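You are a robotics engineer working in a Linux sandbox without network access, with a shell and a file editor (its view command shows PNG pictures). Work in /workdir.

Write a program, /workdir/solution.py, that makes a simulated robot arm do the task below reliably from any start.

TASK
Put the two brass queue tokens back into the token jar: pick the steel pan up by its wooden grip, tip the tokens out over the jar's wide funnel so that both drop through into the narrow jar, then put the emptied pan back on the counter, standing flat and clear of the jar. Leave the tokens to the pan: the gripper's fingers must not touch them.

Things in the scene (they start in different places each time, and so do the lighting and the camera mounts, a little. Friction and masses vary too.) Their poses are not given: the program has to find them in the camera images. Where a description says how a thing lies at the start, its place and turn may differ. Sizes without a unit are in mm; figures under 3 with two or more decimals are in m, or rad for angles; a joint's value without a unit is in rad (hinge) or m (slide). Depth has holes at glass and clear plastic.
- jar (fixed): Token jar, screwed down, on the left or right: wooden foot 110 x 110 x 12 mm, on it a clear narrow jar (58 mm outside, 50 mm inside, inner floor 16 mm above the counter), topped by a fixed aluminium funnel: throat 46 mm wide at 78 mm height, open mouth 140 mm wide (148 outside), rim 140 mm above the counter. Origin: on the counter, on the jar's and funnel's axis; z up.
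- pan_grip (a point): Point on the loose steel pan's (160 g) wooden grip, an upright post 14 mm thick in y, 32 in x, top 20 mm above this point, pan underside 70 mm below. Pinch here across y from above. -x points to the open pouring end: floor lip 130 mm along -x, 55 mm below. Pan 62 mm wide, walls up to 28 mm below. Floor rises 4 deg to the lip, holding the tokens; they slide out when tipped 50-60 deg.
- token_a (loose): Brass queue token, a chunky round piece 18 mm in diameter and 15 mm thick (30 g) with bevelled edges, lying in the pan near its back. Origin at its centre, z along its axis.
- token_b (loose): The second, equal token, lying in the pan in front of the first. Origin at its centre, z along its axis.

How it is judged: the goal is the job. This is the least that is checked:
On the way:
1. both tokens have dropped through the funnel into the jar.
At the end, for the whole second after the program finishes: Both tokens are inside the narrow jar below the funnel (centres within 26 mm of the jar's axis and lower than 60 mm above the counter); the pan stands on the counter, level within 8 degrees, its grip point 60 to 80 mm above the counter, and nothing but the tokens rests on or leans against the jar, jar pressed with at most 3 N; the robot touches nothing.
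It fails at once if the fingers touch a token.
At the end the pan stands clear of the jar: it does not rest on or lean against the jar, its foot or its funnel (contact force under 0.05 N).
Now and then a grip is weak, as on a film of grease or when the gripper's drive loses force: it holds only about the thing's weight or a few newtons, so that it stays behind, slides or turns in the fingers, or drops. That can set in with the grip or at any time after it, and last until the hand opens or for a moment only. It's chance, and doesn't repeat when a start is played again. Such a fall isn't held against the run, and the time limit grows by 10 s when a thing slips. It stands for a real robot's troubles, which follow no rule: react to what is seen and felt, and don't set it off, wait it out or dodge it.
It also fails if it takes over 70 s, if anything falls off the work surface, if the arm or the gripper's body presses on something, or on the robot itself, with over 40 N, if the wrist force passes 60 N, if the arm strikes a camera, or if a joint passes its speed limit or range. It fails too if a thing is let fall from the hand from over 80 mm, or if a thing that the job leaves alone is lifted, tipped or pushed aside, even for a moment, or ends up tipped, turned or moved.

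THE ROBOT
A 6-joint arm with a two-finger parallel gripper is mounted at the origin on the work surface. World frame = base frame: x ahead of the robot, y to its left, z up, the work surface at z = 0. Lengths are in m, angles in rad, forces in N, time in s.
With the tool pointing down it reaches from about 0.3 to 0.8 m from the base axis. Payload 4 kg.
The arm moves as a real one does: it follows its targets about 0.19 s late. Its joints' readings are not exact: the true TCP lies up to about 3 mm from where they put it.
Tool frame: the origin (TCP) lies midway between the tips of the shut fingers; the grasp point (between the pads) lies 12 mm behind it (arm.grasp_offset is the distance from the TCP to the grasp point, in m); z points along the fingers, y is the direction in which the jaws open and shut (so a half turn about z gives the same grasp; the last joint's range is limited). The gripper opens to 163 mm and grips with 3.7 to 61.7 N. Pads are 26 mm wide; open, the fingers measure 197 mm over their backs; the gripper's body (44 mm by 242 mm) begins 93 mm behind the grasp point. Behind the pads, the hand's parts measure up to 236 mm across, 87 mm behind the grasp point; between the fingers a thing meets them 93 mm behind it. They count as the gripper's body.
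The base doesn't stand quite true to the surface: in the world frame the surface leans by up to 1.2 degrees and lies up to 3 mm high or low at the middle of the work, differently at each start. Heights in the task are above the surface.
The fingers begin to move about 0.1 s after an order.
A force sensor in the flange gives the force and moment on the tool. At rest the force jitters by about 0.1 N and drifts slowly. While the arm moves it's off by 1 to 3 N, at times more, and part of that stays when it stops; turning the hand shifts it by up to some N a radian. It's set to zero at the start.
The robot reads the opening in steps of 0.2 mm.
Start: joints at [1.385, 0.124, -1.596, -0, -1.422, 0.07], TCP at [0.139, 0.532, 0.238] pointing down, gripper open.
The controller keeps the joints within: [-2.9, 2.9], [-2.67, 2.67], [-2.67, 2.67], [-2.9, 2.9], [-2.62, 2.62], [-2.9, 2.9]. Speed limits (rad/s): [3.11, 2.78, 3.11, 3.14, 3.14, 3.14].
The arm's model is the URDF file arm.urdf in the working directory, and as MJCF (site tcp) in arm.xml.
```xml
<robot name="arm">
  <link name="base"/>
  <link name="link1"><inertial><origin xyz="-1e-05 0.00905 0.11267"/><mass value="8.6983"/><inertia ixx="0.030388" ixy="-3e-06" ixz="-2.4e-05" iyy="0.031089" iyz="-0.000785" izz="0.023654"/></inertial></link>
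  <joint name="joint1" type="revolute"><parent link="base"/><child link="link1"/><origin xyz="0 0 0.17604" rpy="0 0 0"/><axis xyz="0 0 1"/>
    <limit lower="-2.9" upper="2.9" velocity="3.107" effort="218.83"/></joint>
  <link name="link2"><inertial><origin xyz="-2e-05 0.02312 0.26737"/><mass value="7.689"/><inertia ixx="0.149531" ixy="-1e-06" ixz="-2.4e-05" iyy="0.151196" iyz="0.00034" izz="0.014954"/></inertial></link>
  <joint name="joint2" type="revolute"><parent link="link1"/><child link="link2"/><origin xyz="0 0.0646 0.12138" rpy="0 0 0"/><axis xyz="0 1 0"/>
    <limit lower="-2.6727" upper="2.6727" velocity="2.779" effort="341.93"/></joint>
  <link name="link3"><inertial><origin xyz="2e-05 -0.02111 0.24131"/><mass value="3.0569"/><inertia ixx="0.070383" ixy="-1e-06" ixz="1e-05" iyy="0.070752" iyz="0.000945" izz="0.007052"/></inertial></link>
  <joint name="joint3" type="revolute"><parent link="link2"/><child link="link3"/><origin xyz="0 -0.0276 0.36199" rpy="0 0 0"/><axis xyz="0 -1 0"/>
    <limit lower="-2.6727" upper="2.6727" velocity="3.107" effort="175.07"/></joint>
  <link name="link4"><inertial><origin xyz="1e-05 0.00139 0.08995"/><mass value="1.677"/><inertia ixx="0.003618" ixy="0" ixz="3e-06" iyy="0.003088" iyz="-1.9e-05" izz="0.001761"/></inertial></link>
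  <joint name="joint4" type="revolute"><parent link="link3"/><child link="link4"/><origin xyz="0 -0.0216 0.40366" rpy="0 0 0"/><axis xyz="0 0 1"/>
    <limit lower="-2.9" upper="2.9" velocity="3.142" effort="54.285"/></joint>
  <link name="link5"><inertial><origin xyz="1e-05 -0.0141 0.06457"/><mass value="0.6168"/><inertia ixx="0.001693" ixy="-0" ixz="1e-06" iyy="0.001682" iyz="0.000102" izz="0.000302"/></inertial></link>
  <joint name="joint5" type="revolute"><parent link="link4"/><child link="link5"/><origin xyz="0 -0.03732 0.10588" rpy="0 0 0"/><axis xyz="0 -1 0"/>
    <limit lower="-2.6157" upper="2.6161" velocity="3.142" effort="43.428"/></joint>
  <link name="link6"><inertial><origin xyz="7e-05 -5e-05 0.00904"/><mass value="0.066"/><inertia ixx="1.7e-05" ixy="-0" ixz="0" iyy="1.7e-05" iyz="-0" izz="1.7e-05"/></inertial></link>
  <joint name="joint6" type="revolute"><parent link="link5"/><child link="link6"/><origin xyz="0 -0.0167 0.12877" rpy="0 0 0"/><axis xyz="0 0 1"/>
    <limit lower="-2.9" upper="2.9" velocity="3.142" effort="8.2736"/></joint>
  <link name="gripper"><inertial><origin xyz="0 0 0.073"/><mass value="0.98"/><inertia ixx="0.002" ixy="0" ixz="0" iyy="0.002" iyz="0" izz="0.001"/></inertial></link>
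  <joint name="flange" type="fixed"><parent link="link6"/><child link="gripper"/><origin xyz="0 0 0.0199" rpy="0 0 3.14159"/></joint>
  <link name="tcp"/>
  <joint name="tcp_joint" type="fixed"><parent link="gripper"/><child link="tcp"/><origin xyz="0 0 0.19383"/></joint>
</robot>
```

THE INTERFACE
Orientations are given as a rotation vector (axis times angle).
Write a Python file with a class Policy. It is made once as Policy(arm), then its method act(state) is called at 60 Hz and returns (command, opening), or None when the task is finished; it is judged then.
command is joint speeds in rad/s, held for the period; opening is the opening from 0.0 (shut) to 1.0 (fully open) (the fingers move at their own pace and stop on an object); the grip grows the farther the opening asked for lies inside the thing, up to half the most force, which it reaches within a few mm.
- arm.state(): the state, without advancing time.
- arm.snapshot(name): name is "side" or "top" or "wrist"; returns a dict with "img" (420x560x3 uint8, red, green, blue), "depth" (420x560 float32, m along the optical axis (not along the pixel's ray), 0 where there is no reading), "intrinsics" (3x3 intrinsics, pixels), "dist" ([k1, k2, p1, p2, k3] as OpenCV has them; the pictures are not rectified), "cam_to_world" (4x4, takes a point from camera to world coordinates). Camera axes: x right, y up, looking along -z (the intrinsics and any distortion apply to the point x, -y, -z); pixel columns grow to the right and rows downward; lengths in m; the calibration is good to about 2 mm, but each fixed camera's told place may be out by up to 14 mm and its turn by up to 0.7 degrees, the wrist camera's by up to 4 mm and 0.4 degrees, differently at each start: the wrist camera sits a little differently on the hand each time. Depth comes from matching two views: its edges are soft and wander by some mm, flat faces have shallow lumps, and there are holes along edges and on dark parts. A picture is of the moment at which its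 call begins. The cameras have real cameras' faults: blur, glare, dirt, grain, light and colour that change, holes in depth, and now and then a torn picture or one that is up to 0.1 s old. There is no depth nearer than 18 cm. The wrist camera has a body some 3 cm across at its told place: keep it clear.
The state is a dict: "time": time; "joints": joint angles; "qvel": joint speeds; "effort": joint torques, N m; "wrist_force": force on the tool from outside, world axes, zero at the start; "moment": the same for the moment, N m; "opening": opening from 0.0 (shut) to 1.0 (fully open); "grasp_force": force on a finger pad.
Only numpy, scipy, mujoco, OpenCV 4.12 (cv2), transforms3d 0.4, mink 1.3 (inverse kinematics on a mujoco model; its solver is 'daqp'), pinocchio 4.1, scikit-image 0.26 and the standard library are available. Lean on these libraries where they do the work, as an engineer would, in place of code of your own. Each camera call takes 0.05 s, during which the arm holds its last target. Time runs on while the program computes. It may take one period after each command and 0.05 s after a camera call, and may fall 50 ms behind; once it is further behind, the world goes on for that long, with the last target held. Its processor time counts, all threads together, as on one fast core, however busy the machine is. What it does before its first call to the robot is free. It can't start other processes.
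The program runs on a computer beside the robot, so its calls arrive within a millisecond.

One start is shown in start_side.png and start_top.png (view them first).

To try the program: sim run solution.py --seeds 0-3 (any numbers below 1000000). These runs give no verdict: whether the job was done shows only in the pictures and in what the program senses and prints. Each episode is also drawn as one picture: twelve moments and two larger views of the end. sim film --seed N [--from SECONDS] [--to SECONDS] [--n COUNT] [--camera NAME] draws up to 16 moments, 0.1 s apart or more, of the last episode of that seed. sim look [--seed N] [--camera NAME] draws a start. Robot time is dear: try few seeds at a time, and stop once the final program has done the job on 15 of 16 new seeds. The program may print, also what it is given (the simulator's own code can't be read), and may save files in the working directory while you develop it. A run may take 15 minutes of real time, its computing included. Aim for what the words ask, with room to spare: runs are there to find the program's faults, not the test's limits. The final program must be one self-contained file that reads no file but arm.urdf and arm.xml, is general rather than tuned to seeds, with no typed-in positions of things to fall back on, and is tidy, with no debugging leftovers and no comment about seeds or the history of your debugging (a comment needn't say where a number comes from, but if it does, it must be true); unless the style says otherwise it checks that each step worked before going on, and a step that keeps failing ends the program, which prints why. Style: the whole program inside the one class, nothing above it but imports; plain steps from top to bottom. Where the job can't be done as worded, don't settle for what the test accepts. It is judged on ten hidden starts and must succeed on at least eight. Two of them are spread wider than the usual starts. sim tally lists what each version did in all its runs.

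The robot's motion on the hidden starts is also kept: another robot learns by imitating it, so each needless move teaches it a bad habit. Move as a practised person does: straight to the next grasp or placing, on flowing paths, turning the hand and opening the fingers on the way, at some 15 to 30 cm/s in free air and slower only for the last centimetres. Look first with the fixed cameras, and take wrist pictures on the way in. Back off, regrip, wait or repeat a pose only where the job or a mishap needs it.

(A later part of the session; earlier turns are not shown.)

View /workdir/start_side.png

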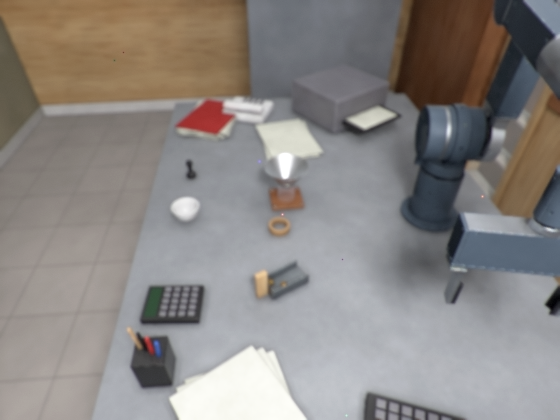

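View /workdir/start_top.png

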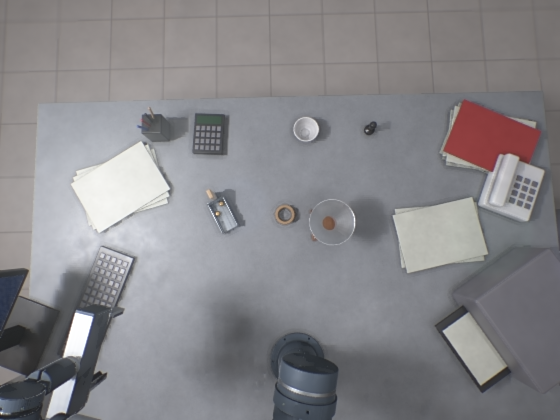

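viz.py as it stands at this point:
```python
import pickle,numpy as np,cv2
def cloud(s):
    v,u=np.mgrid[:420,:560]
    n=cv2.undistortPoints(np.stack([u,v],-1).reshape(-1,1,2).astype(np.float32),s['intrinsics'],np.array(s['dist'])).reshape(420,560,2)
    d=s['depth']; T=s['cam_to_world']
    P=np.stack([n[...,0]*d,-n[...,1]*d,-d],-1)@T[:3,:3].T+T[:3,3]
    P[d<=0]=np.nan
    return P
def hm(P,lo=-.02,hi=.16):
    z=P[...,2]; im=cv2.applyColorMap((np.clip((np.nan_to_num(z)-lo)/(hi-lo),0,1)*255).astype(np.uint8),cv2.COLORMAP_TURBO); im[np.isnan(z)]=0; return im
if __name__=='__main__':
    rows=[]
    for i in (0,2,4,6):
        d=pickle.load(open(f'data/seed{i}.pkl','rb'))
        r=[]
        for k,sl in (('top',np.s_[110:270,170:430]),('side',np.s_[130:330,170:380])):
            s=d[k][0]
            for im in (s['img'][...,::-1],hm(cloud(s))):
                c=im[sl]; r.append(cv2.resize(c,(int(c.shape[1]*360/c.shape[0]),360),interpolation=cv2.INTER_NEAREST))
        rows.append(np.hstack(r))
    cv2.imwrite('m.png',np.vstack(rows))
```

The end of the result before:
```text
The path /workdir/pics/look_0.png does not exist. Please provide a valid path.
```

```bash
cd /workdir; cat > proto.py <<'E'
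import numpy as np, pickle, mujoco, mink
from scipy.spatial.transform import Rotation as R
class Policy:
    def __init__(s, arm):
        s.arm=arm; s.m=mujoco.MjModel.from_xml_path('arm.xml'); s.c=mink.Configuration(s.m)
        s.task=mink.FrameTask('tcp','site',1,1); s.log=[]; s.pics=[]
        s.c.update(arm.state()['joints']); s.g=s.run(); s.op=1.
        T=s.c.get_transform_frame_to_world('tcp','site').as_matrix()
        s.p=np.r_[T[:3,3],np.arctan2(T[1,0],T[0,0]),0]
    def act(s,st):
        s.st=st; s.log.append((st,s.c.q.copy(),s.p.copy()))
        r=next(s.g,None)
        if r is None: pickle.dump((s.log,s.pics),open('data/proto.pkl','wb'))
        return r
    def go(s,p,T):
        p0=s.p.copy(); n=int(T*60)
        for i in range(1,n+1):
            u=i/n; s.p=p0+(np.array(p)-p0)*(10*u**3-15*u**4+6*u**5)
            M=np.eye(4); M[:3,:3]=R.from_euler('ZYX',[s.p[3],-s.p[4],np.pi]).as_matrix(); M[:3,3]=s.p[:3]
            s.task.set_target(mink.SE3.from_matrix(M)); v=mink.solve_ik(s.c,[s.task],1/60,'daqp',1e-6); s.c.integrate_inplace(v,1/60)
            yield v,s.op
    def pic(s,wait=.5):
        yield from s.go(s.p,wait); s.pics.append((s.arm.state(),s.arm.snapshot('wrist')))
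    def run(s):
        x,y,yaw=.59,.311,np.radians(-5); s.op=.4
        yield from s.go([x,y,.2,yaw,0],2.2); yield from s.pic()
        yield from s.go([x,y,.12,yaw,0],.8); yield from s.pic()
        yield from s.go([x+.04,y,.12,yaw,0],.6); yield from s.pic()
        yield from s.go([x-.03,y+.05,.12,yaw+.7,0],1); yield from s.pic()
E
sim run proto.py --seeds 0
cat > v2.py <<'E'
from viz import *
log,pics=pickle.load(open('data/proto.pkl','rb'))
cv2.imwrite('m.png',np.vstack([np.hstack([s['img'][...,::-1] for _,s in pics]),np.hstack([hm(cloud(s),-.01,.1) for _,s in pics])]))
np.set_printoptions(precision=4,suppress=True,linewidth=160)
for st,q,p in log[::8]: print(round(st['time'],2),st['joints']-q,st['wrist_force'],st['moment'],round(st['opening'],3))
E
python v2.py
```

View /workdir/m.png

```text
seed 0: ran (8.1 s)
  peaks (forces smoothed over 0.04 s; joint_speed as a share of its limit): {'wrist_N': 0.95, 'joint_speed': 0.32}
seed 0 drawn, picture: /workdir/pics/film_21_0.png
1 run
0.0 [0. 0. 0. 0. 0. 0.] [0. 0. 0.] [-0.     -0.0006  0.0004] 1.0
0.13 [ 0.0018  0.001   0.0013  0.     -0.0008 -0.0011] [-0.1515 -0.2318  0.0555] [-0.0012 -0.0095 -0.0018] 0.986
0.27 [ 0.0127  0.0033  0.0056  0.0001 -0.002  -0.0068] [-0.4285 -0.2891 -0.2638] [-0.016   0.027   0.0084] 0.85
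0.4 [ 0.031   0.0071  0.0146  0.0001 -0.0044 -0.0162] [-1.2468  0.3482  0.6649] [0.0171 0.054  0.0053] 0.69
0.53 [ 0.0529  0.0098  0.0186  0.     -0.0057 -0.0279] [-0.8245  1.3684 -1.4025] [0.0357 0.0308 0.0039] 0.53
0.67 [ 0.0772  0.0084  0.0169  0.0001 -0.0074 -0.0399] [-0.5317  0.8417  0.2949] [ 0.0151  0.0287 -0.0032] 0.412
0.8 [ 0.1011  0.0003  0.0105  0.0001 -0.0088 -0.0508] [-0.2486  0.4434 -0.8179] [ 0.0075 -0.0035 -0.0152] 0.401
0.93 [ 0.1201 -0.0154 -0.0038  0.     -0.0093 -0.0601] [ 0.9893 -0.8237 -2.1277] [-0.0125 -0.0267 -0.0097] 0.4
1.07 [ 0.1306 -0.0391 -0.0277  0.     -0.0084 -0.0683] [ 2.1097  0.7671 -0.0101] [-0.0393 -0.0705 -0.0229] 0.4
1.2 [ 0.1309 -0.0598 -0.0534  0.     -0.0059 -0.0752] [ 4.8841 -0.4955 -0.928 ] [-0.0653 -0.1215 -0.0235] 0.4
1.33 [ 0.1215 -0.0755 -0.0733  0.     -0.0017 -0.0797] [ 2.6521 -2.4191 -0.6883] [-0.0987 -0.1596 -0.0417] 0.4
1.47 [ 0.1049 -0.0834 -0.0866  0.      0.0035 -0.0799] [ 5.2768 -3.9845 -0.5779] [-0.1389 -0.1697 -0.0433] 0.4
1.6 [ 0.0841 -0.0817 -0.0897  0.      0.0108 -0.0744] [ 5.885  -3.5595  0.0665] [-0.1755 -0.212  -0.0581] 0.4
1.73 [ 0.062  -0.0711 -0.0816  0.      0.0137 -0.0627] [ 7.3251 -5.0705 -0.3227] [-0.2228 -0.241  -0.0718] 0.4
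1.87 [ 0.0407 -0.0538 -0.064   0.      0.013  -0.0465] [ 6.817  -6.6672 -0.3494] [-0.2426 -0.2354 -0.068 ] 0.4
2.0 [ 0.0221 -0.0339 -0.0414  0.      0.0101 -0.0286] [ 6.2243 -7.4489 -0.2775] [-0.2726 -0.2238 -0.0774] 0.4
2.13 [ 0.009  -0.0159 -0.0193  0.      0.005  -0.013 ] [ 6.0145 -7.2376 -0.2697] [-0.2633 -0.2357 -0.0785] 0.4
2.27 [ 0.0028 -0.0058 -0.0064  0.      0.002  -0.004 ] [ 5.3686 -7.447   0.1421] [-0.2665 -0.1845 -0.0752] 0.4
2.4 [ 0.0014 -0.0034 -0.0028  0.0001  0.0008 -0.001 ] [ 5.5231 -7.2345 -0.6634] [-0.2543 -0.1853 -0.0782] 0.4
2.53 [ 0.001  -0.0025 -0.0014  0.0001  0.0003 -0.0002] [ 5.1107 -7.594  -0.2378] [-0.2707 -0.1836 -0.0797] 0.4
2.67 [ 0.0006 -0.0014 -0.0006  0.0001  0.0002 -0.    ] [ 5.8363 -7.5204 -0.4722] [-0.2609 -0.1939 -0.0786] 0.4
2.85 [ 0.0002 -0.0013  0.0016  0.0001 -0.0023  0.    ] [ 5.6611 -7.7942 -0.4211] [-0.2636 -0.2046 -0.0753] 0.4
2.98 [ 0.0001 -0.0059  0.0164  0.     -0.0222  0.    ] [ 5.7442 -7.7524 -0.0122] [-0.2778 -0.1778 -0.0777] 0.4
3.12 [ 0.     -0.0143  0.0356  0.     -0.0435  0.    ] [ 6.7975 -7.6319  0.7006] [-0.2463 -0.2239 -0.0897] 0.4
3.25 [ 0.     -0.0201  0.0358  0.     -0.0532  0.    ] [ 6.4329 -8.0437  1.1393] [-0.2645 -0.2051 -0.0875] 0.4
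3.38 [ 0.     -0.0171  0.0243  0.0001 -0.0433  0.    ] [ 6.1541 -7.7502 -0.6078] [-0.248  -0.2243 -0.0928] 0.4
3.52 [-0.     -0.0073  0.0102  0.     -0.0212  0.    ] [ 6.3843 -7.1954 -1.1073] [-0.2533 -0.1991 -0.0782] 0.4
3.65 [-0.     -0.0013  0.0028  0.0001 -0.0064  0.0001] [ 5.9253 -7.8549 -0.7366] [-0.2725 -0.2053 -0.0859] 0.4
3.78 [-0.     -0.001   0.0017  0.0001 -0.0018  0.    ] [ 6.0606 -8.1661 -0.032 ] [-0.262  -0.2077 -0.08  ] 0.4
3.92 [-0.     -0.001   0.0011  0.     -0.0005  0.    ] [ 6.0278 -7.7871 -0.3531] [-0.2761 -0.1963 -0.0739] 0.4
4.05 [-0.     -0.001   0.0005  0.0001 -0.0001  0.    ] [ 5.9009 -7.684  -0.1227] [-0.2585 -0.1893 -0.0781] 0.4
4.23 [ 0.0023 -0.0082 -0.0097  0.      0.0027  0.0024] [ 6.1709 -7.8194  0.27  ] [-0.26   -0.2084 -0.0846] 0.4
4.37 [ 0.0101 -0.0335 -0.0488  0.0001  0.0144  0.0105] [ 4.6968 -7.6718 -1.0635] [-0.2748 -0.1392 -0.0808] 0.4
4.5 [ 0.014  -0.048  -0.0679  0.0001  0.0198  0.014 ] [ 5.5709 -7.9041 -0.363 ] [-0.2804 -0.1731 -0.0787] 0.4
4.63 [ 0.009  -0.0314 -0.0453  0.      0.0155  0.01  ] [ 6.3211 -7.3182 -0.265 ] [-0.2514 -0.204  -0.0811] 0.4
4.77 [ 0.0022 -0.0066 -0.0132  0.0001  0.0061  0.0037] [ 5.7295 -8.4041 -0.51  ] [-0.2614 -0.2389 -0.0871] 0.4
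4.9 [ 0.0004 -0.0013 -0.0042  0.      0.002   0.0012] [ 5.9203 -7.731  -0.349 ] [-0.2753 -0.1866 -0.0762] 0.4
5.03 [ 0.0004 -0.0013 -0.0024  0.      0.0007  0.0004] [ 5.7348 -7.7522 -0.6253] [-0.2675 -0.1854 -0.0771] 0.4
5.17 [ 0.0004 -0.0013 -0.0011  0.      0.0003  0.0002] [ 5.3153 -8.5433 -0.5452] [-0.2726 -0.1912 -0.0777] 0.4
5.35 [-0.0006 -0.0003  0.0011  0.     -0.0003  0.005 ] [ 5.8062 -7.5914  0.0033] [-0.2715 -0.1886 -0.0846] 0.4
5.48 [-0.0093  0.0086  0.0138  0.0001 -0.0041  0.0432] [ 5.6965 -7.9792 -0.4369] [-0.2674 -0.1866 -0.0787] 0.4
5.62 [-0.0259  0.0241  0.035   0.     -0.0119  0.1062] [ 6.058  -7.4502  0.0564] [-0.2955 -0.2401 -0.0861] 0.4
5.75 [-0.0377  0.0333  0.0465  0.     -0.0153  0.1594] [ 7.0913 -7.5766  0.2326] [-0.2359 -0.2552 -0.0834] 0.4
5.88 [-0.0413  0.0333  0.0469  0.     -0.0154  0.1756] [ 6.4903 -7.0938  1.17  ] [-0.2127 -0.2192 -0.0573] 0.4
6.02 [-0.035   0.0256  0.0369  0.0001 -0.0128  0.1467] [ 5.3485 -3.9001  0.414 ] [-0.1401 -0.1727 -0.0382] 0.4
6.15 [-0.0218  0.0142  0.0217  0.0001 -0.0088  0.0867] [ 4.9104 -2.9125  0.4912] [-0.0879 -0.1699 -0.0311] 0.4
6.28 [-0.0097  0.0051  0.0094  0.0001 -0.0055  0.0314] [ 3.7235 -2.8516 -0.3377] [-0.078  -0.1458 -0.0338] 0.4
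6.42 [-0.0046  0.0021  0.0045  0.     -0.0027  0.0088] [ 4.2623 -2.8706 -0.4163] [-0.1017 -0.1486 -0.0298] 0.4
6.55 [-0.0024  0.0013  0.0022  0.     -0.0014  0.0023] [ 4.3788 -3.2238 -0.1027] [-0.1066 -0.1529 -0.0337] 0.4
6.68 [-0.0012  0.0005  0.0011  0.0001 -0.0007  0.0005] [ 5.0954 -2.7295 -0.0487] [-0.0814 -0.1616 -0.0384] 0.4
```

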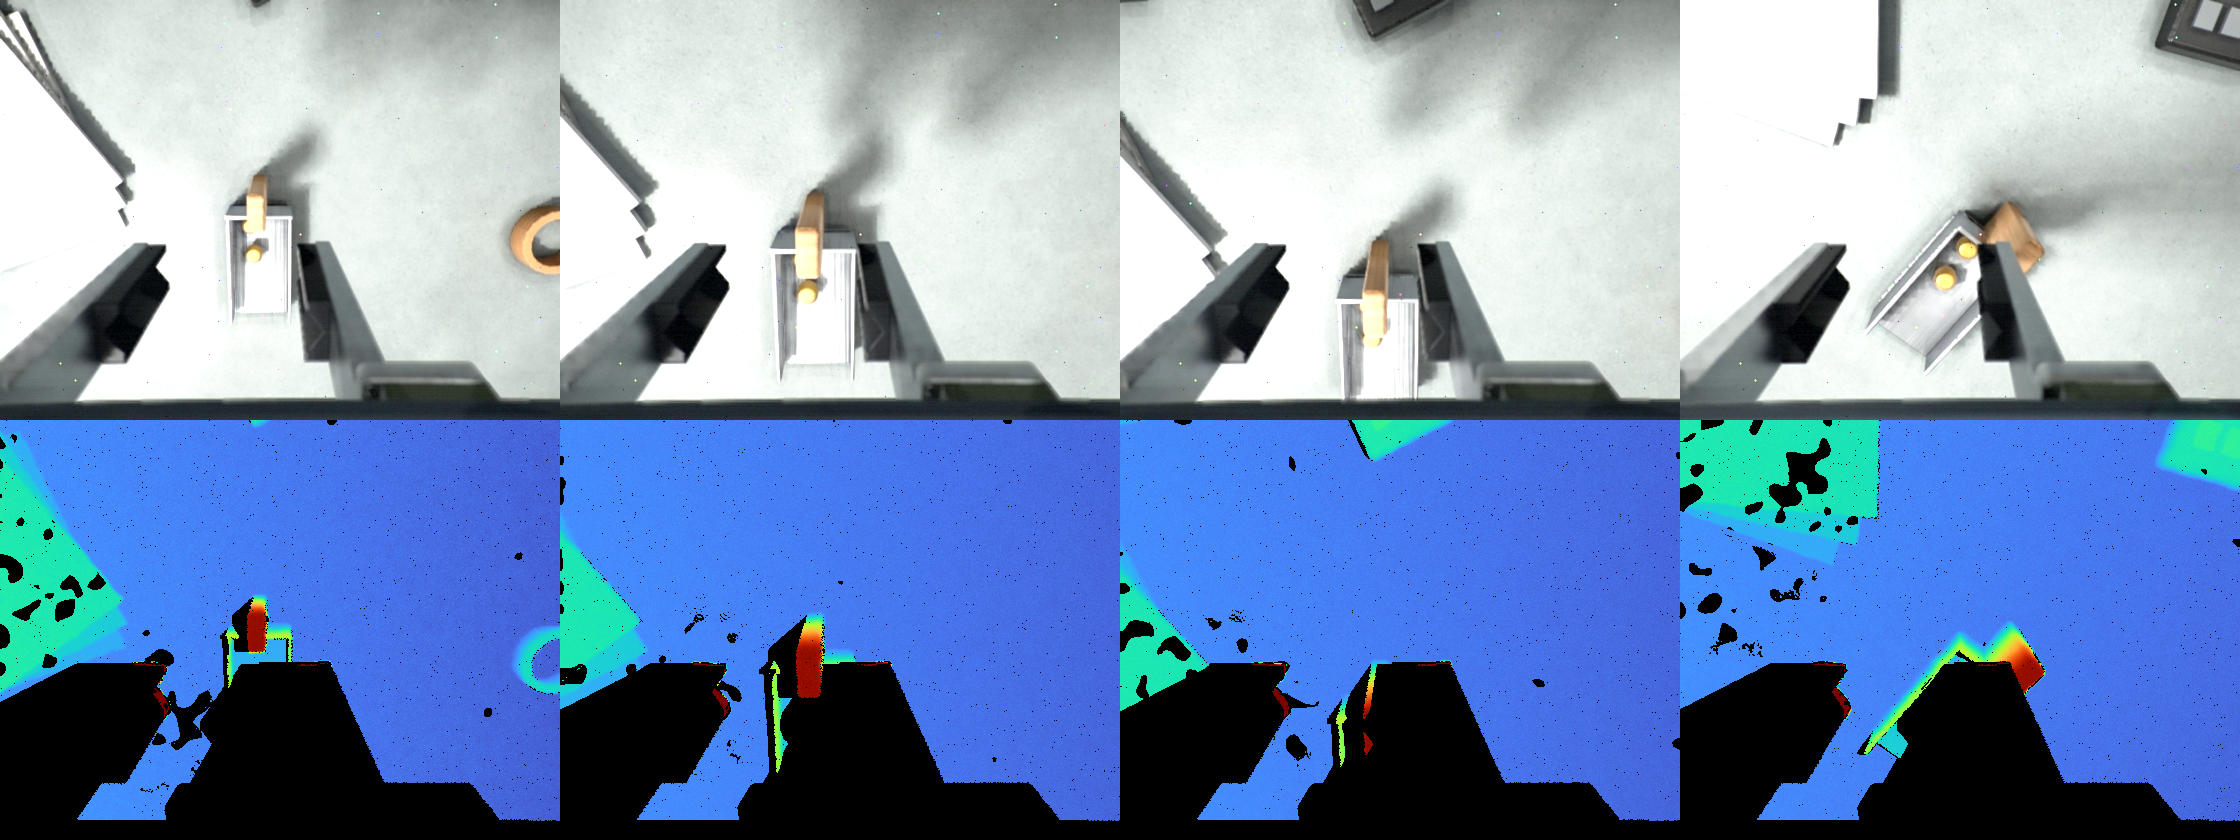

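```bash
cd /workdir; cat > solution.py <<'E'
import cv2
import mink
import mujoco
import numpy as np
from scipy.optimize import least_squares
from scipy.spatial.transform import Rotation


class Policy:
    DT = 1 / 60
    LAG = 0.19
    STROKE = 0.163
    GRIP_HEIGHT = 0.070
    LIP = np.array([-0.130, 0.0, -0.055])
    RIM_HEIGHT, RIM_RADIUS = 0.140, 0.070
    THROAT_HEIGHT, THROAT_RADIUS = 0.078, 0.023
    # The pan as boxes (centre, half size) about its grip point: post, back wall, side walls, floor.
    PAN_BOXES = np.array([
        [[0.0, 0.0, -0.025], [0.016, 0.007, 0.045]],
        [[-0.018, 0.0, -0.049], [0.002, 0.031, 0.021]],
        [[-0.074, 0.0295, -0.049], [0.056, 0.0015, 0.021]],
        [[-0.074, -0.0295, -0.049], [0.056, 0.0015, 0.021]],
        [[-0.074, 0.0, -0.061], [0.056, 0.031, 0.002]]])
    CELL = 0.004
    MAP_CORNER, MAP_SHAPE = np.array([0.2, -0.56]), (170, 280)

    def __init__(self, arm):
        self.arm = arm
        self.rays = {}

    def look(self, camera, step=1):
        shot = self.arm.snapshot(camera)
        depth = shot["depth"][::step, ::step]
        if (camera, step) not in self.rays:
            rows, cols = np.indices(depth.shape, dtype=np.float32) * step
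            flat = cv2.undistortPoints(np.stack([cols, rows], -1).reshape(-1, 1, 2),
                                       shot["intrinsics"], np.asarray(shot["dist"]))[:, 0]
            self.rays[camera, step] = np.c_[flat[:, 0], -flat[:, 1], -np.ones(len(flat))]
        valid = depth.ravel() > 0
        points = self.rays[camera, step][valid] * depth.ravel()[valid, None]
        return self.apply(shot["cam_to_world"], points), shot

    @staticmethod
    def apply(frame, points):
        return points @ frame[:3, :3].T + frame[:3, 3]

    @staticmethod
    def frame(position, yaw=0.0, tilt=0.0, roll=0.0):
        frame = np.eye(4)
        frame[:3, :3] = Rotation.from_euler("ZYX", [yaw, -tilt, roll]).as_matrix()
        frame[:3, 3] = position
        return frame

    @staticmethod
    def fit_counter(points):
        near = points[(points[:, 0] > 0.2) & (points[:, 0] < 0.75) & (abs(points[:, 1]) < 0.45) & (abs(points[:, 2]) < 0.06)]
        near = near[::len(near) // 3000 + 1]
        rows = np.c_[near[:, :2], np.ones(len(near))]
        plane = np.array([0, 0, np.median(near[:, 2])])
        for band in (0.02, 0.01, 0.006, 0.004):
            on = abs(rows @ plane - near[:, 2]) < band
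            plane = np.linalg.lstsq(rows[on], near[on, 2], rcond=None)[0]
        return plane

    def level(self, points):
        plane = self.fit_counter(points)
        return np.c_[points[:, :2], points[:, 2] - points[:, :2] @ plane[:2] - plane[2]], plane

    def height_map(self, points):
        cells = np.rint((points[:, :2] - self.MAP_CORNER) / self.CELL).astype(int)
        keep = (cells >= 0).all(1) & (cells < self.MAP_SHAPE).all(1) & (points[:, 2] < 0.17)
        heights = np.full(self.MAP_SHAPE, np.nan)
        np.fmax.at(heights, tuple(cells[keep].T), points[keep, 2])
        return heights

    def match(self, heights, regions):
        score = 1.0
        for mask, low, high in regions:
            kernel = mask.astype(np.float32) / mask.sum()
            votes = np.where(np.isnan(heights), 0.4, (heights > low) & (heights < high)).astype(np.float32)
            score = score * cv2.filter2D(votes, -1, kernel, borderType=cv2.BORDER_CONSTANT)
        self.score = score
        best = np.unravel_index(score.argmax(), score.shape)
        return score[best], self.MAP_CORNER + self.CELL * np.array(best)

    def search_pan(self, heights):
        gx, gy = (np.indices((77, 77)) - 38) * self.CELL
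        found = []
        for yaw in np.radians(np.arange(-180, 180, 12)):
            x, y = gx * np.cos(yaw) + gy * np.sin(yaw), abs(gy * np.cos(yaw) - gx * np.sin(yaw))
            post = (abs(x) < 0.014) & (y < 0.006)
            tray = (x > -0.128) & (x < -0.024) & (y < 0.031)
            around = (x > -0.145) & (x < 0.01) & (y < 0.05) & ((y > 0.038) | (x < -0.136))
            found.append((*self.match(heights, [(post, 0.055, 0.105), (tray, 0.007, 0.05), (around, -0.02, 0.01)]), yaw))
        self.found = found
        score, xy, yaw = max(found, key=lambda f: f[0])
        return score, np.r_[xy, yaw]

    def pan_distance(self, points):
        q = abs(points[:, None] - self.PAN_BOXES[:, 0]) - self.PAN_BOXES[:, 1]
        return (np.linalg.norm(np.maximum(q, 0), axis=2) + np.minimum(q.max(2), 0)).min(1)

    def fit_pan(self, points, guess, reach):
        def local(place, pts):
            return self.apply(np.linalg.inv(self.frame([*place[:2], self.GRIP_HEIGHT], place[2])), pts)
        points = points[(points[:, 2] > 0.018) & (points[:, 2] < 0.1) & (abs(points[:, :2] - guess[:2]).max(1) < 0.18)]
        place = guess
        for band in (reach, 0.008):
            near = points[self.pan_distance(local(place, points)) < band]
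            near = near[::len(near) // 400 + 1]
            if len(near) < 30:
                return None
            place = least_squares(lambda p: self.pan_distance(local(p, near)), place, loss="soft_l1",
                                  f_scale=0.002, x_scale=[1, 1, 15], max_nfev=15, ftol=1e-3).x
        self.dbg = local(place, near), self.pan_distance(local(place, near))
        return place

    def find_jar(self, points, heights):
        r = np.hypot(*(np.indices((51, 51)) - 25)) * self.CELL
        score, xy = self.match(heights, [((r > 0.05) & (r < 0.068), 0.105, 0.155), ((r > 0.026) & (r < 0.04), 0.065, 0.115),
                                         ((r > 0.082) & (r < 0.095), -0.02, 0.09)])
        slope = (self.RIM_HEIGHT - self.THROAT_HEIGHT) / (self.RIM_RADIUS - self.THROAT_RADIUS)
        r = np.linalg.norm(points[:, :2] - xy, axis=1)
        wall = points[(r > 0.03) & (r < 0.064) & (points[:, 2] > 0.07) & (points[:, 2] < 0.16)]
        fit = least_squares(lambda c: c[2] + slope * (np.linalg.norm(wall[:, :2] - c[:2], axis=1) - self.THROAT_RADIUS) - wall[:, 2],
                            [*xy, self.THROAT_HEIGHT], loss="soft_l1", f_scale=0.003)
        return score, fit.x
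E
cat > t1.py <<'E'
import pickle,numpy as np,time,cv2
from solution import Policy
np.set_printoptions(precision=4,suppress=True,linewidth=160)
class A:
    def snapshot(s,k): return s.d
for sd in range(12):
    d=pickle.load(open(f'data/seed{sd}.pkl','rb')); rel=[]
    for k in ('top','side'):
      for j in (0,1):
        a=A();a.d=d[k][j];P=Policy(a);t=time.process_time()
        pts,pl=P.level(P.look(k)[0]);H=P.height_map(pts);sc,g=P.search_pan(H)
        sec=max([f[0] for f in P.found if np.hypot(*(f[1]-g[:2]))>.04]+[0])
        f=P.fit_pan(pts,g,.015);js,jar=P.find_jar(pts,H)
        print(sd,k,'%.2f %.2f'%(sc,sec),g,f,'%.2f'%js,jar,jar[:2]-f[:2],'%.2f'%(time.process_time()-t))
log,pics=pickle.load(open('data/proto.pkl','rb'))
im=np.full((900,1600,3),255,np.uint8)
for i,(st,s) in enumerate(pics):
    a=A();a.d=s;P=Policy(a);P.look('wrist',2);t=time.process_time();pts,pl=P.level(P.look('wrist',2)[0]);f=P.fit_pan(pts,np.array([.596,.308,-.17]),.03);print(pl,f,time.process_time()-t,np.median(abs(P.dbg[1])))
    L=P.apply(np.linalg.inv(P.frame([*f[:2],.07],f[2])),pts);L=L[(abs(L[:,1])<.045)&(L[:,0]>-.15)&(L[:,0]<.03)]
    c=[(255,0,0),(0,160,0),(0,0,255),(0,0,0)][i]
    for p in L:
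        cv2.circle(im,(int(750+p[0]*4500),int(120-p[2]*4500)),1,c,-1);cv2.circle(im,(int(1250+p[1]*4500),int(120-p[2]*4500)),1,c,-1)
        if p[2]>-.05: cv2.circle(im,(int(750+p[0]*4500),int(680-p[1]*4500)),1,c,-1)
for c,h in P.PAN_BOXES:
    for (ox,oy,a,b) in ((750,120,0,2),(1250,120,1,2),(750,680,0,1)):
        cv2.rectangle(im,(int(ox+(c-h)[a]*4500),int(oy-(c-h)[b]*4500)),(int(ox+(c+h)[a]*4500),int(oy-(c+h)[b]*4500)),(200,0,200))
cv2.imwrite('m.png',im)
E
OMP_NUM_THREADS=1 OPENBLAS_NUM_THREADS=1 python t1.py
```

View /workdir/m.png

```text
0 top 0.61 0.17 [ 0.592   0.308  -0.2094] [ 0.5953  0.312  -0.0769] 0.70 [ 0.5695 -0.1606  0.0772] [-0.0258 -0.4726] 1.43
0 top 0.67 0.14 [ 0.596   0.308  -0.2094] [ 0.5981  0.3108 -0.0755] 0.70 [ 0.57   -0.1605  0.0764] [-0.0281 -0.4713] 1.37
0 side 0.55 0.22 [0.58  0.316 0.   ] [ 0.5805  0.3122 -0.0806] 0.35 [ 0.5611 -0.1548  0.0755] [-0.0194 -0.467 ] 1.31
0 side 0.57 0.23 [0.58  0.316 0.   ] [ 0.5805  0.3125 -0.0816] 0.35 [ 0.5605 -0.1552  0.0757] [-0.0201 -0.4677] 1.30
1 top 0.70 0.17 [ 0.56   -0.1     0.4189] [ 0.5619 -0.1022  0.3734] 0.70 [0.5615 0.2544 0.0775] [-0.0004  0.3566] 1.29
1 top 0.77 0.16 [ 0.56   -0.1     0.4189] [ 0.5614 -0.1023  0.3563] 0.69 [0.5611 0.2549 0.0773] [-0.0003  0.3572] 1.27
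1 side 0.34 0.31 [ 0.564  -0.124   0.4189] [ 0.5624 -0.125   0.3672] 0.51 [0.567  0.2331 0.0767] [0.0046 0.3581] 1.27
1 side 0.32 0.31 [ 0.564  -0.116   0.4189] [ 0.5623 -0.1241  0.3715] 0.51 [0.5671 0.2331 0.0765] [0.0048 0.3573] 1.29
2 top 0.80 0.26 [ 0.58    0.172  -0.4189] [ 0.579   0.1707 -0.4506] 0.65 [ 0.6062 -0.1038  0.0761] [ 0.0272 -0.2745] 1.42
2 top 0.73 0.26 [ 0.576   0.168  -0.6283] [ 0.5781  0.1695 -0.4648] 0.67 [ 0.607  -0.1043  0.0776] [ 0.0288 -0.2737] 1.31
2 side 0.48 0.26 [ 0.584   0.176  -0.4189] [ 0.5835  0.1727 -0.4649] 0.33 [ 0.61   -0.0993  0.0756] [ 0.0265 -0.272 ] 1.30
2 side 0.50 0.29 [ 0.58    0.18   -0.4189] [ 0.583   0.1736 -0.4644] 0.36 [ 0.6098 -0.1012  0.0768] [ 0.0268 -0.2748] 1.30
3 top 0.66 0.25 [ 0.54   -0.264   0.2094] [ 0.5449 -0.2665  0.1955] 0.74 [0.5626 0.112  0.0754] [0.0178 0.3785] 1.31
3 top 0.62 0.26 [ 0.544  -0.268   0.2094] [ 0.5441 -0.2678  0.1915] 0.76 [0.5624 0.1121 0.075 ] [0.0183 0.38  ] 1.30
3 side 0.29 0.28 [0.796 0.512 0.   ] [ 0.8029  0.5103 -0.0232] 0.45 [0.5626 0.1268 0.0765] [-0.2403 -0.3834] 1.32
3 side 0.31 0.29 [ 0.544  -0.248   0.2094] [ 0.5393 -0.2551  0.1619] 0.45 [0.5628 0.1264 0.0757] [0.0235 0.3816] 1.33
4 top 0.72 0.26 [ 0.6     0.144  -0.4189] [ 0.6048  0.1427 -0.4427] 0.61 [ 0.6278 -0.2931  0.0753] [ 0.0231 -0.4359] 1.33
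4 top 0.75 0.25 [ 0.604   0.144  -0.4189] [ 0.6037  0.1436 -0.4466] 0.59 [ 0.6289 -0.2936  0.0757] [ 0.0253 -0.4372] 1.30
4 side 0.51 0.28 [ 0.612   0.144  -0.4189] [ 0.6122  0.14   -0.4038] 0.28 [ 0.644  -0.2954  0.0759] [ 0.0318 -0.4353] 1.33
4 side 0.55 0.26 [ 0.612   0.144  -0.4189] [ 0.6128  0.1392 -0.4048] 0.27 [ 0.645  -0.2955  0.0755] [ 0.0322 -0.4347] 1.34
5 top 0.82 0.24 [ 0.464  -0.148  -0.2094] [ 0.4619 -0.1471 -0.2397] 0.70 [0.5141 0.2806 0.0774] [0.0522 0.4277] 1.35
5 top 0.77 0.21 [ 0.46   -0.148  -0.2094] [ 0.4634 -0.147  -0.2361] 0.71 [0.515  0.2809 0.0765] [0.0517 0.4279] 1.35
5 side 0.37 0.20 [ 0.468  -0.14   -0.2094] [ 0.4675 -0.1447 -0.2102] 0.56 [0.5127 0.2815 0.0758] [0.0452 0.4263] 1.40
5 side 0.32 0.28 [ 0.468  -0.14   -0.2094] [ 0.4657 -0.144  -0.2026] 0.52 [0.5123 0.2809 0.0763] [0.0466 0.4249] 1.33
6 top 0.75 0.17 [0.676 0.144 0.   ] [ 0.6783  0.1466 -0.0345] 0.69 [ 0.5862 -0.2494  0.0768] [-0.0921 -0.396 ] 1.41
6 top 0.74 0.14 [0.68  0.144 0.   ] [ 0.6783  0.1455 -0.0379] 0.68 [ 0.587  -0.2499  0.0769] [-0.0913 -0.3954] 1.41
6 side 0.55 0.21 [0.68  0.164 0.   ] [ 0.6822  0.161  -0.0394] 0.30 [ 0.5849 -0.2282  0.0767] [-0.0974 -0.3892] 1.35
6 side 0.52 0.20 [0.684 0.164 0.   ] [ 0.6819  0.1613 -0.0359] 0.30 [ 0.5854 -0.2286  0.0764] [-0.0964 -0.3899] 1.36
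7 top 0.81 0.22 [ 0.452  -0.236  -0.6283] [ 0.4531 -0.2371 -0.6829] 0.67 [0.6503 0.1541 0.0761] [0.1972 0.3912] 1.57
7 top 0.85 0.20 [ 0.456  -0.236  -0.6283] [ 0.4542 -0.238  -0.6806] 0.66 [0.6512 0.1541 0.0763] [0.197 0.392] 1.37
7 side 0.35 0.26 [ 0.464  -0.224  -0.6283] [ 0.462  -0.2282 -0.6759] 0.49 [0.6557 0.1651 0.0769] [0.1938 0.3933] 1.31
7 side 0.37 0.24 [ 0.46   -0.22   -0.6283] [ 0.4594 -0.226  -0.6589] 0.49 [0.6568 0.1652 0.0759] [0.1974 0.3912] 1.48
8 top 0.89 0.19 [0.524  0.312  0.6283] [0.5249 0.314  0.6233] 0.71 [ 0.4979 -0.1162  0.0765] [-0.027  -0.4301] 1.38
8 top 0.79 0.20 [0.528  0.316  0.6283] [0.5239 0.3141 0.6119] 0.72 [ 0.498  -0.117   0.0766] [-0.0259 -0.4311] 1.34
8 side 0.57 0.29 [0.516  0.308  0.6283] [0.5168 0.3042 0.5992] 0.35 [ 0.4888 -0.124   0.0756] [-0.028  -0.4282] 1.31
8 side 0.62 0.29 [0.512  0.304  0.6283] [0.5164 0.3036 0.6004] 0.36 [ 0.4908 -0.1236  0.076 ] [-0.0256 -0.4272] 1.34
9 top 0.57 0.19 [ 0.564  -0.132   0.4189] [ 0.5668 -0.1292  0.5091] 0.73 [0.5201 0.3051 0.0773] [-0.0467  0.4342] 1.36
9 top 0.66 0.21 [ 0.564  -0.128   0.6283] [ 0.5675 -0.1283  0.504 ] 0.71 [0.5191 0.3039 0.0775] [-0.0484  0.4322] 1.35
9 side 0.31 0.24 [ 0.56   -0.12    0.6283] [ 0.5575 -0.128   0.4928] 0.54 [0.5082 0.3044 0.0765] [-0.0493  0.4324] 1.41
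9 side 0.27 0.25 [ 0.56   -0.12    0.6283] [ 0.5579 -0.128   0.4868] 0.51 [0.5076 0.3046 0.0772] [-0.0503  0.4327] 1.57
10 top 0.72 0.22 [ 0.524   0.084  -0.6283] [ 0.5246  0.084  -0.6398] 0.72 [ 0.5331 -0.2033  0.0769] [ 0.0085 -0.2873] 1.41
10 top 0.79 0.23 [ 0.52    0.084  -0.6283] [ 0.5236  0.0865 -0.6083] 0.71 [ 0.533  -0.2038  0.0767] [ 0.0094 -0.2903] 1.68
10 side 0.49 0.25 [ 0.524   0.104  -0.6283] [ 0.5271  0.0985 -0.6069] 0.28 [ 0.5364 -0.1875  0.0769] [ 0.0093 -0.286 ] 1.55
10 side 0.46 0.25 [ 0.524   0.104  -0.6283] [ 0.526   0.0993 -0.6023] 0.33 [ 0.5365 -0.187   0.0769] [ 0.0105 -0.2863] 1.36
11 top 0.65 0.22 [ 0.484   0.124  -0.4189] [ 0.4841  0.1225 -0.5039] 0.74 [ 0.4327 -0.0807  0.0766] [-0.0514 -0.2032] 1.51
11 top 0.67 0.21 [ 0.484   0.12   -0.6283] [ 0.4844  0.1222 -0.5001] 0.67 [ 0.4313 -0.0804  0.0763] [-0.0531 -0.2026] 1.73
11 side 0.46 0.21 [ 0.512   0.128  -0.4189] [ 0.5155  0.1187 -0.5161] 0.37 [ 0.4617 -0.0806  0.0747] [-0.0538 -0.1993] 1.46
11 side 0.48 0.25 [ 0.516   0.124  -0.4189] [ 0.516   0.1177 -0.512 ] 0.36 [ 0.4605 -0.0815  0.0756] [-0.0554 -0.1992] 1.66
[-0.0007  0.0158  0.0025] [ 0.583   0.3062 -0.0947] 0.03948080700000389 0.0005133008132620458
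[-0.0008  0.0159  0.0026] [ 0.5827  0.3048 -0.0922] 0.045475710000005165 0.0004443807375992962
[-0.0005  0.0158  0.0024] [ 0.5845  0.3035 -0.1468] 0.03952347999999972 0.0007253416277689445
[-0.0046  0.0138  0.0052] [ 0.5833  0.3038 -0.0919] 0.049536219999993136 0.00035597974984487345
```

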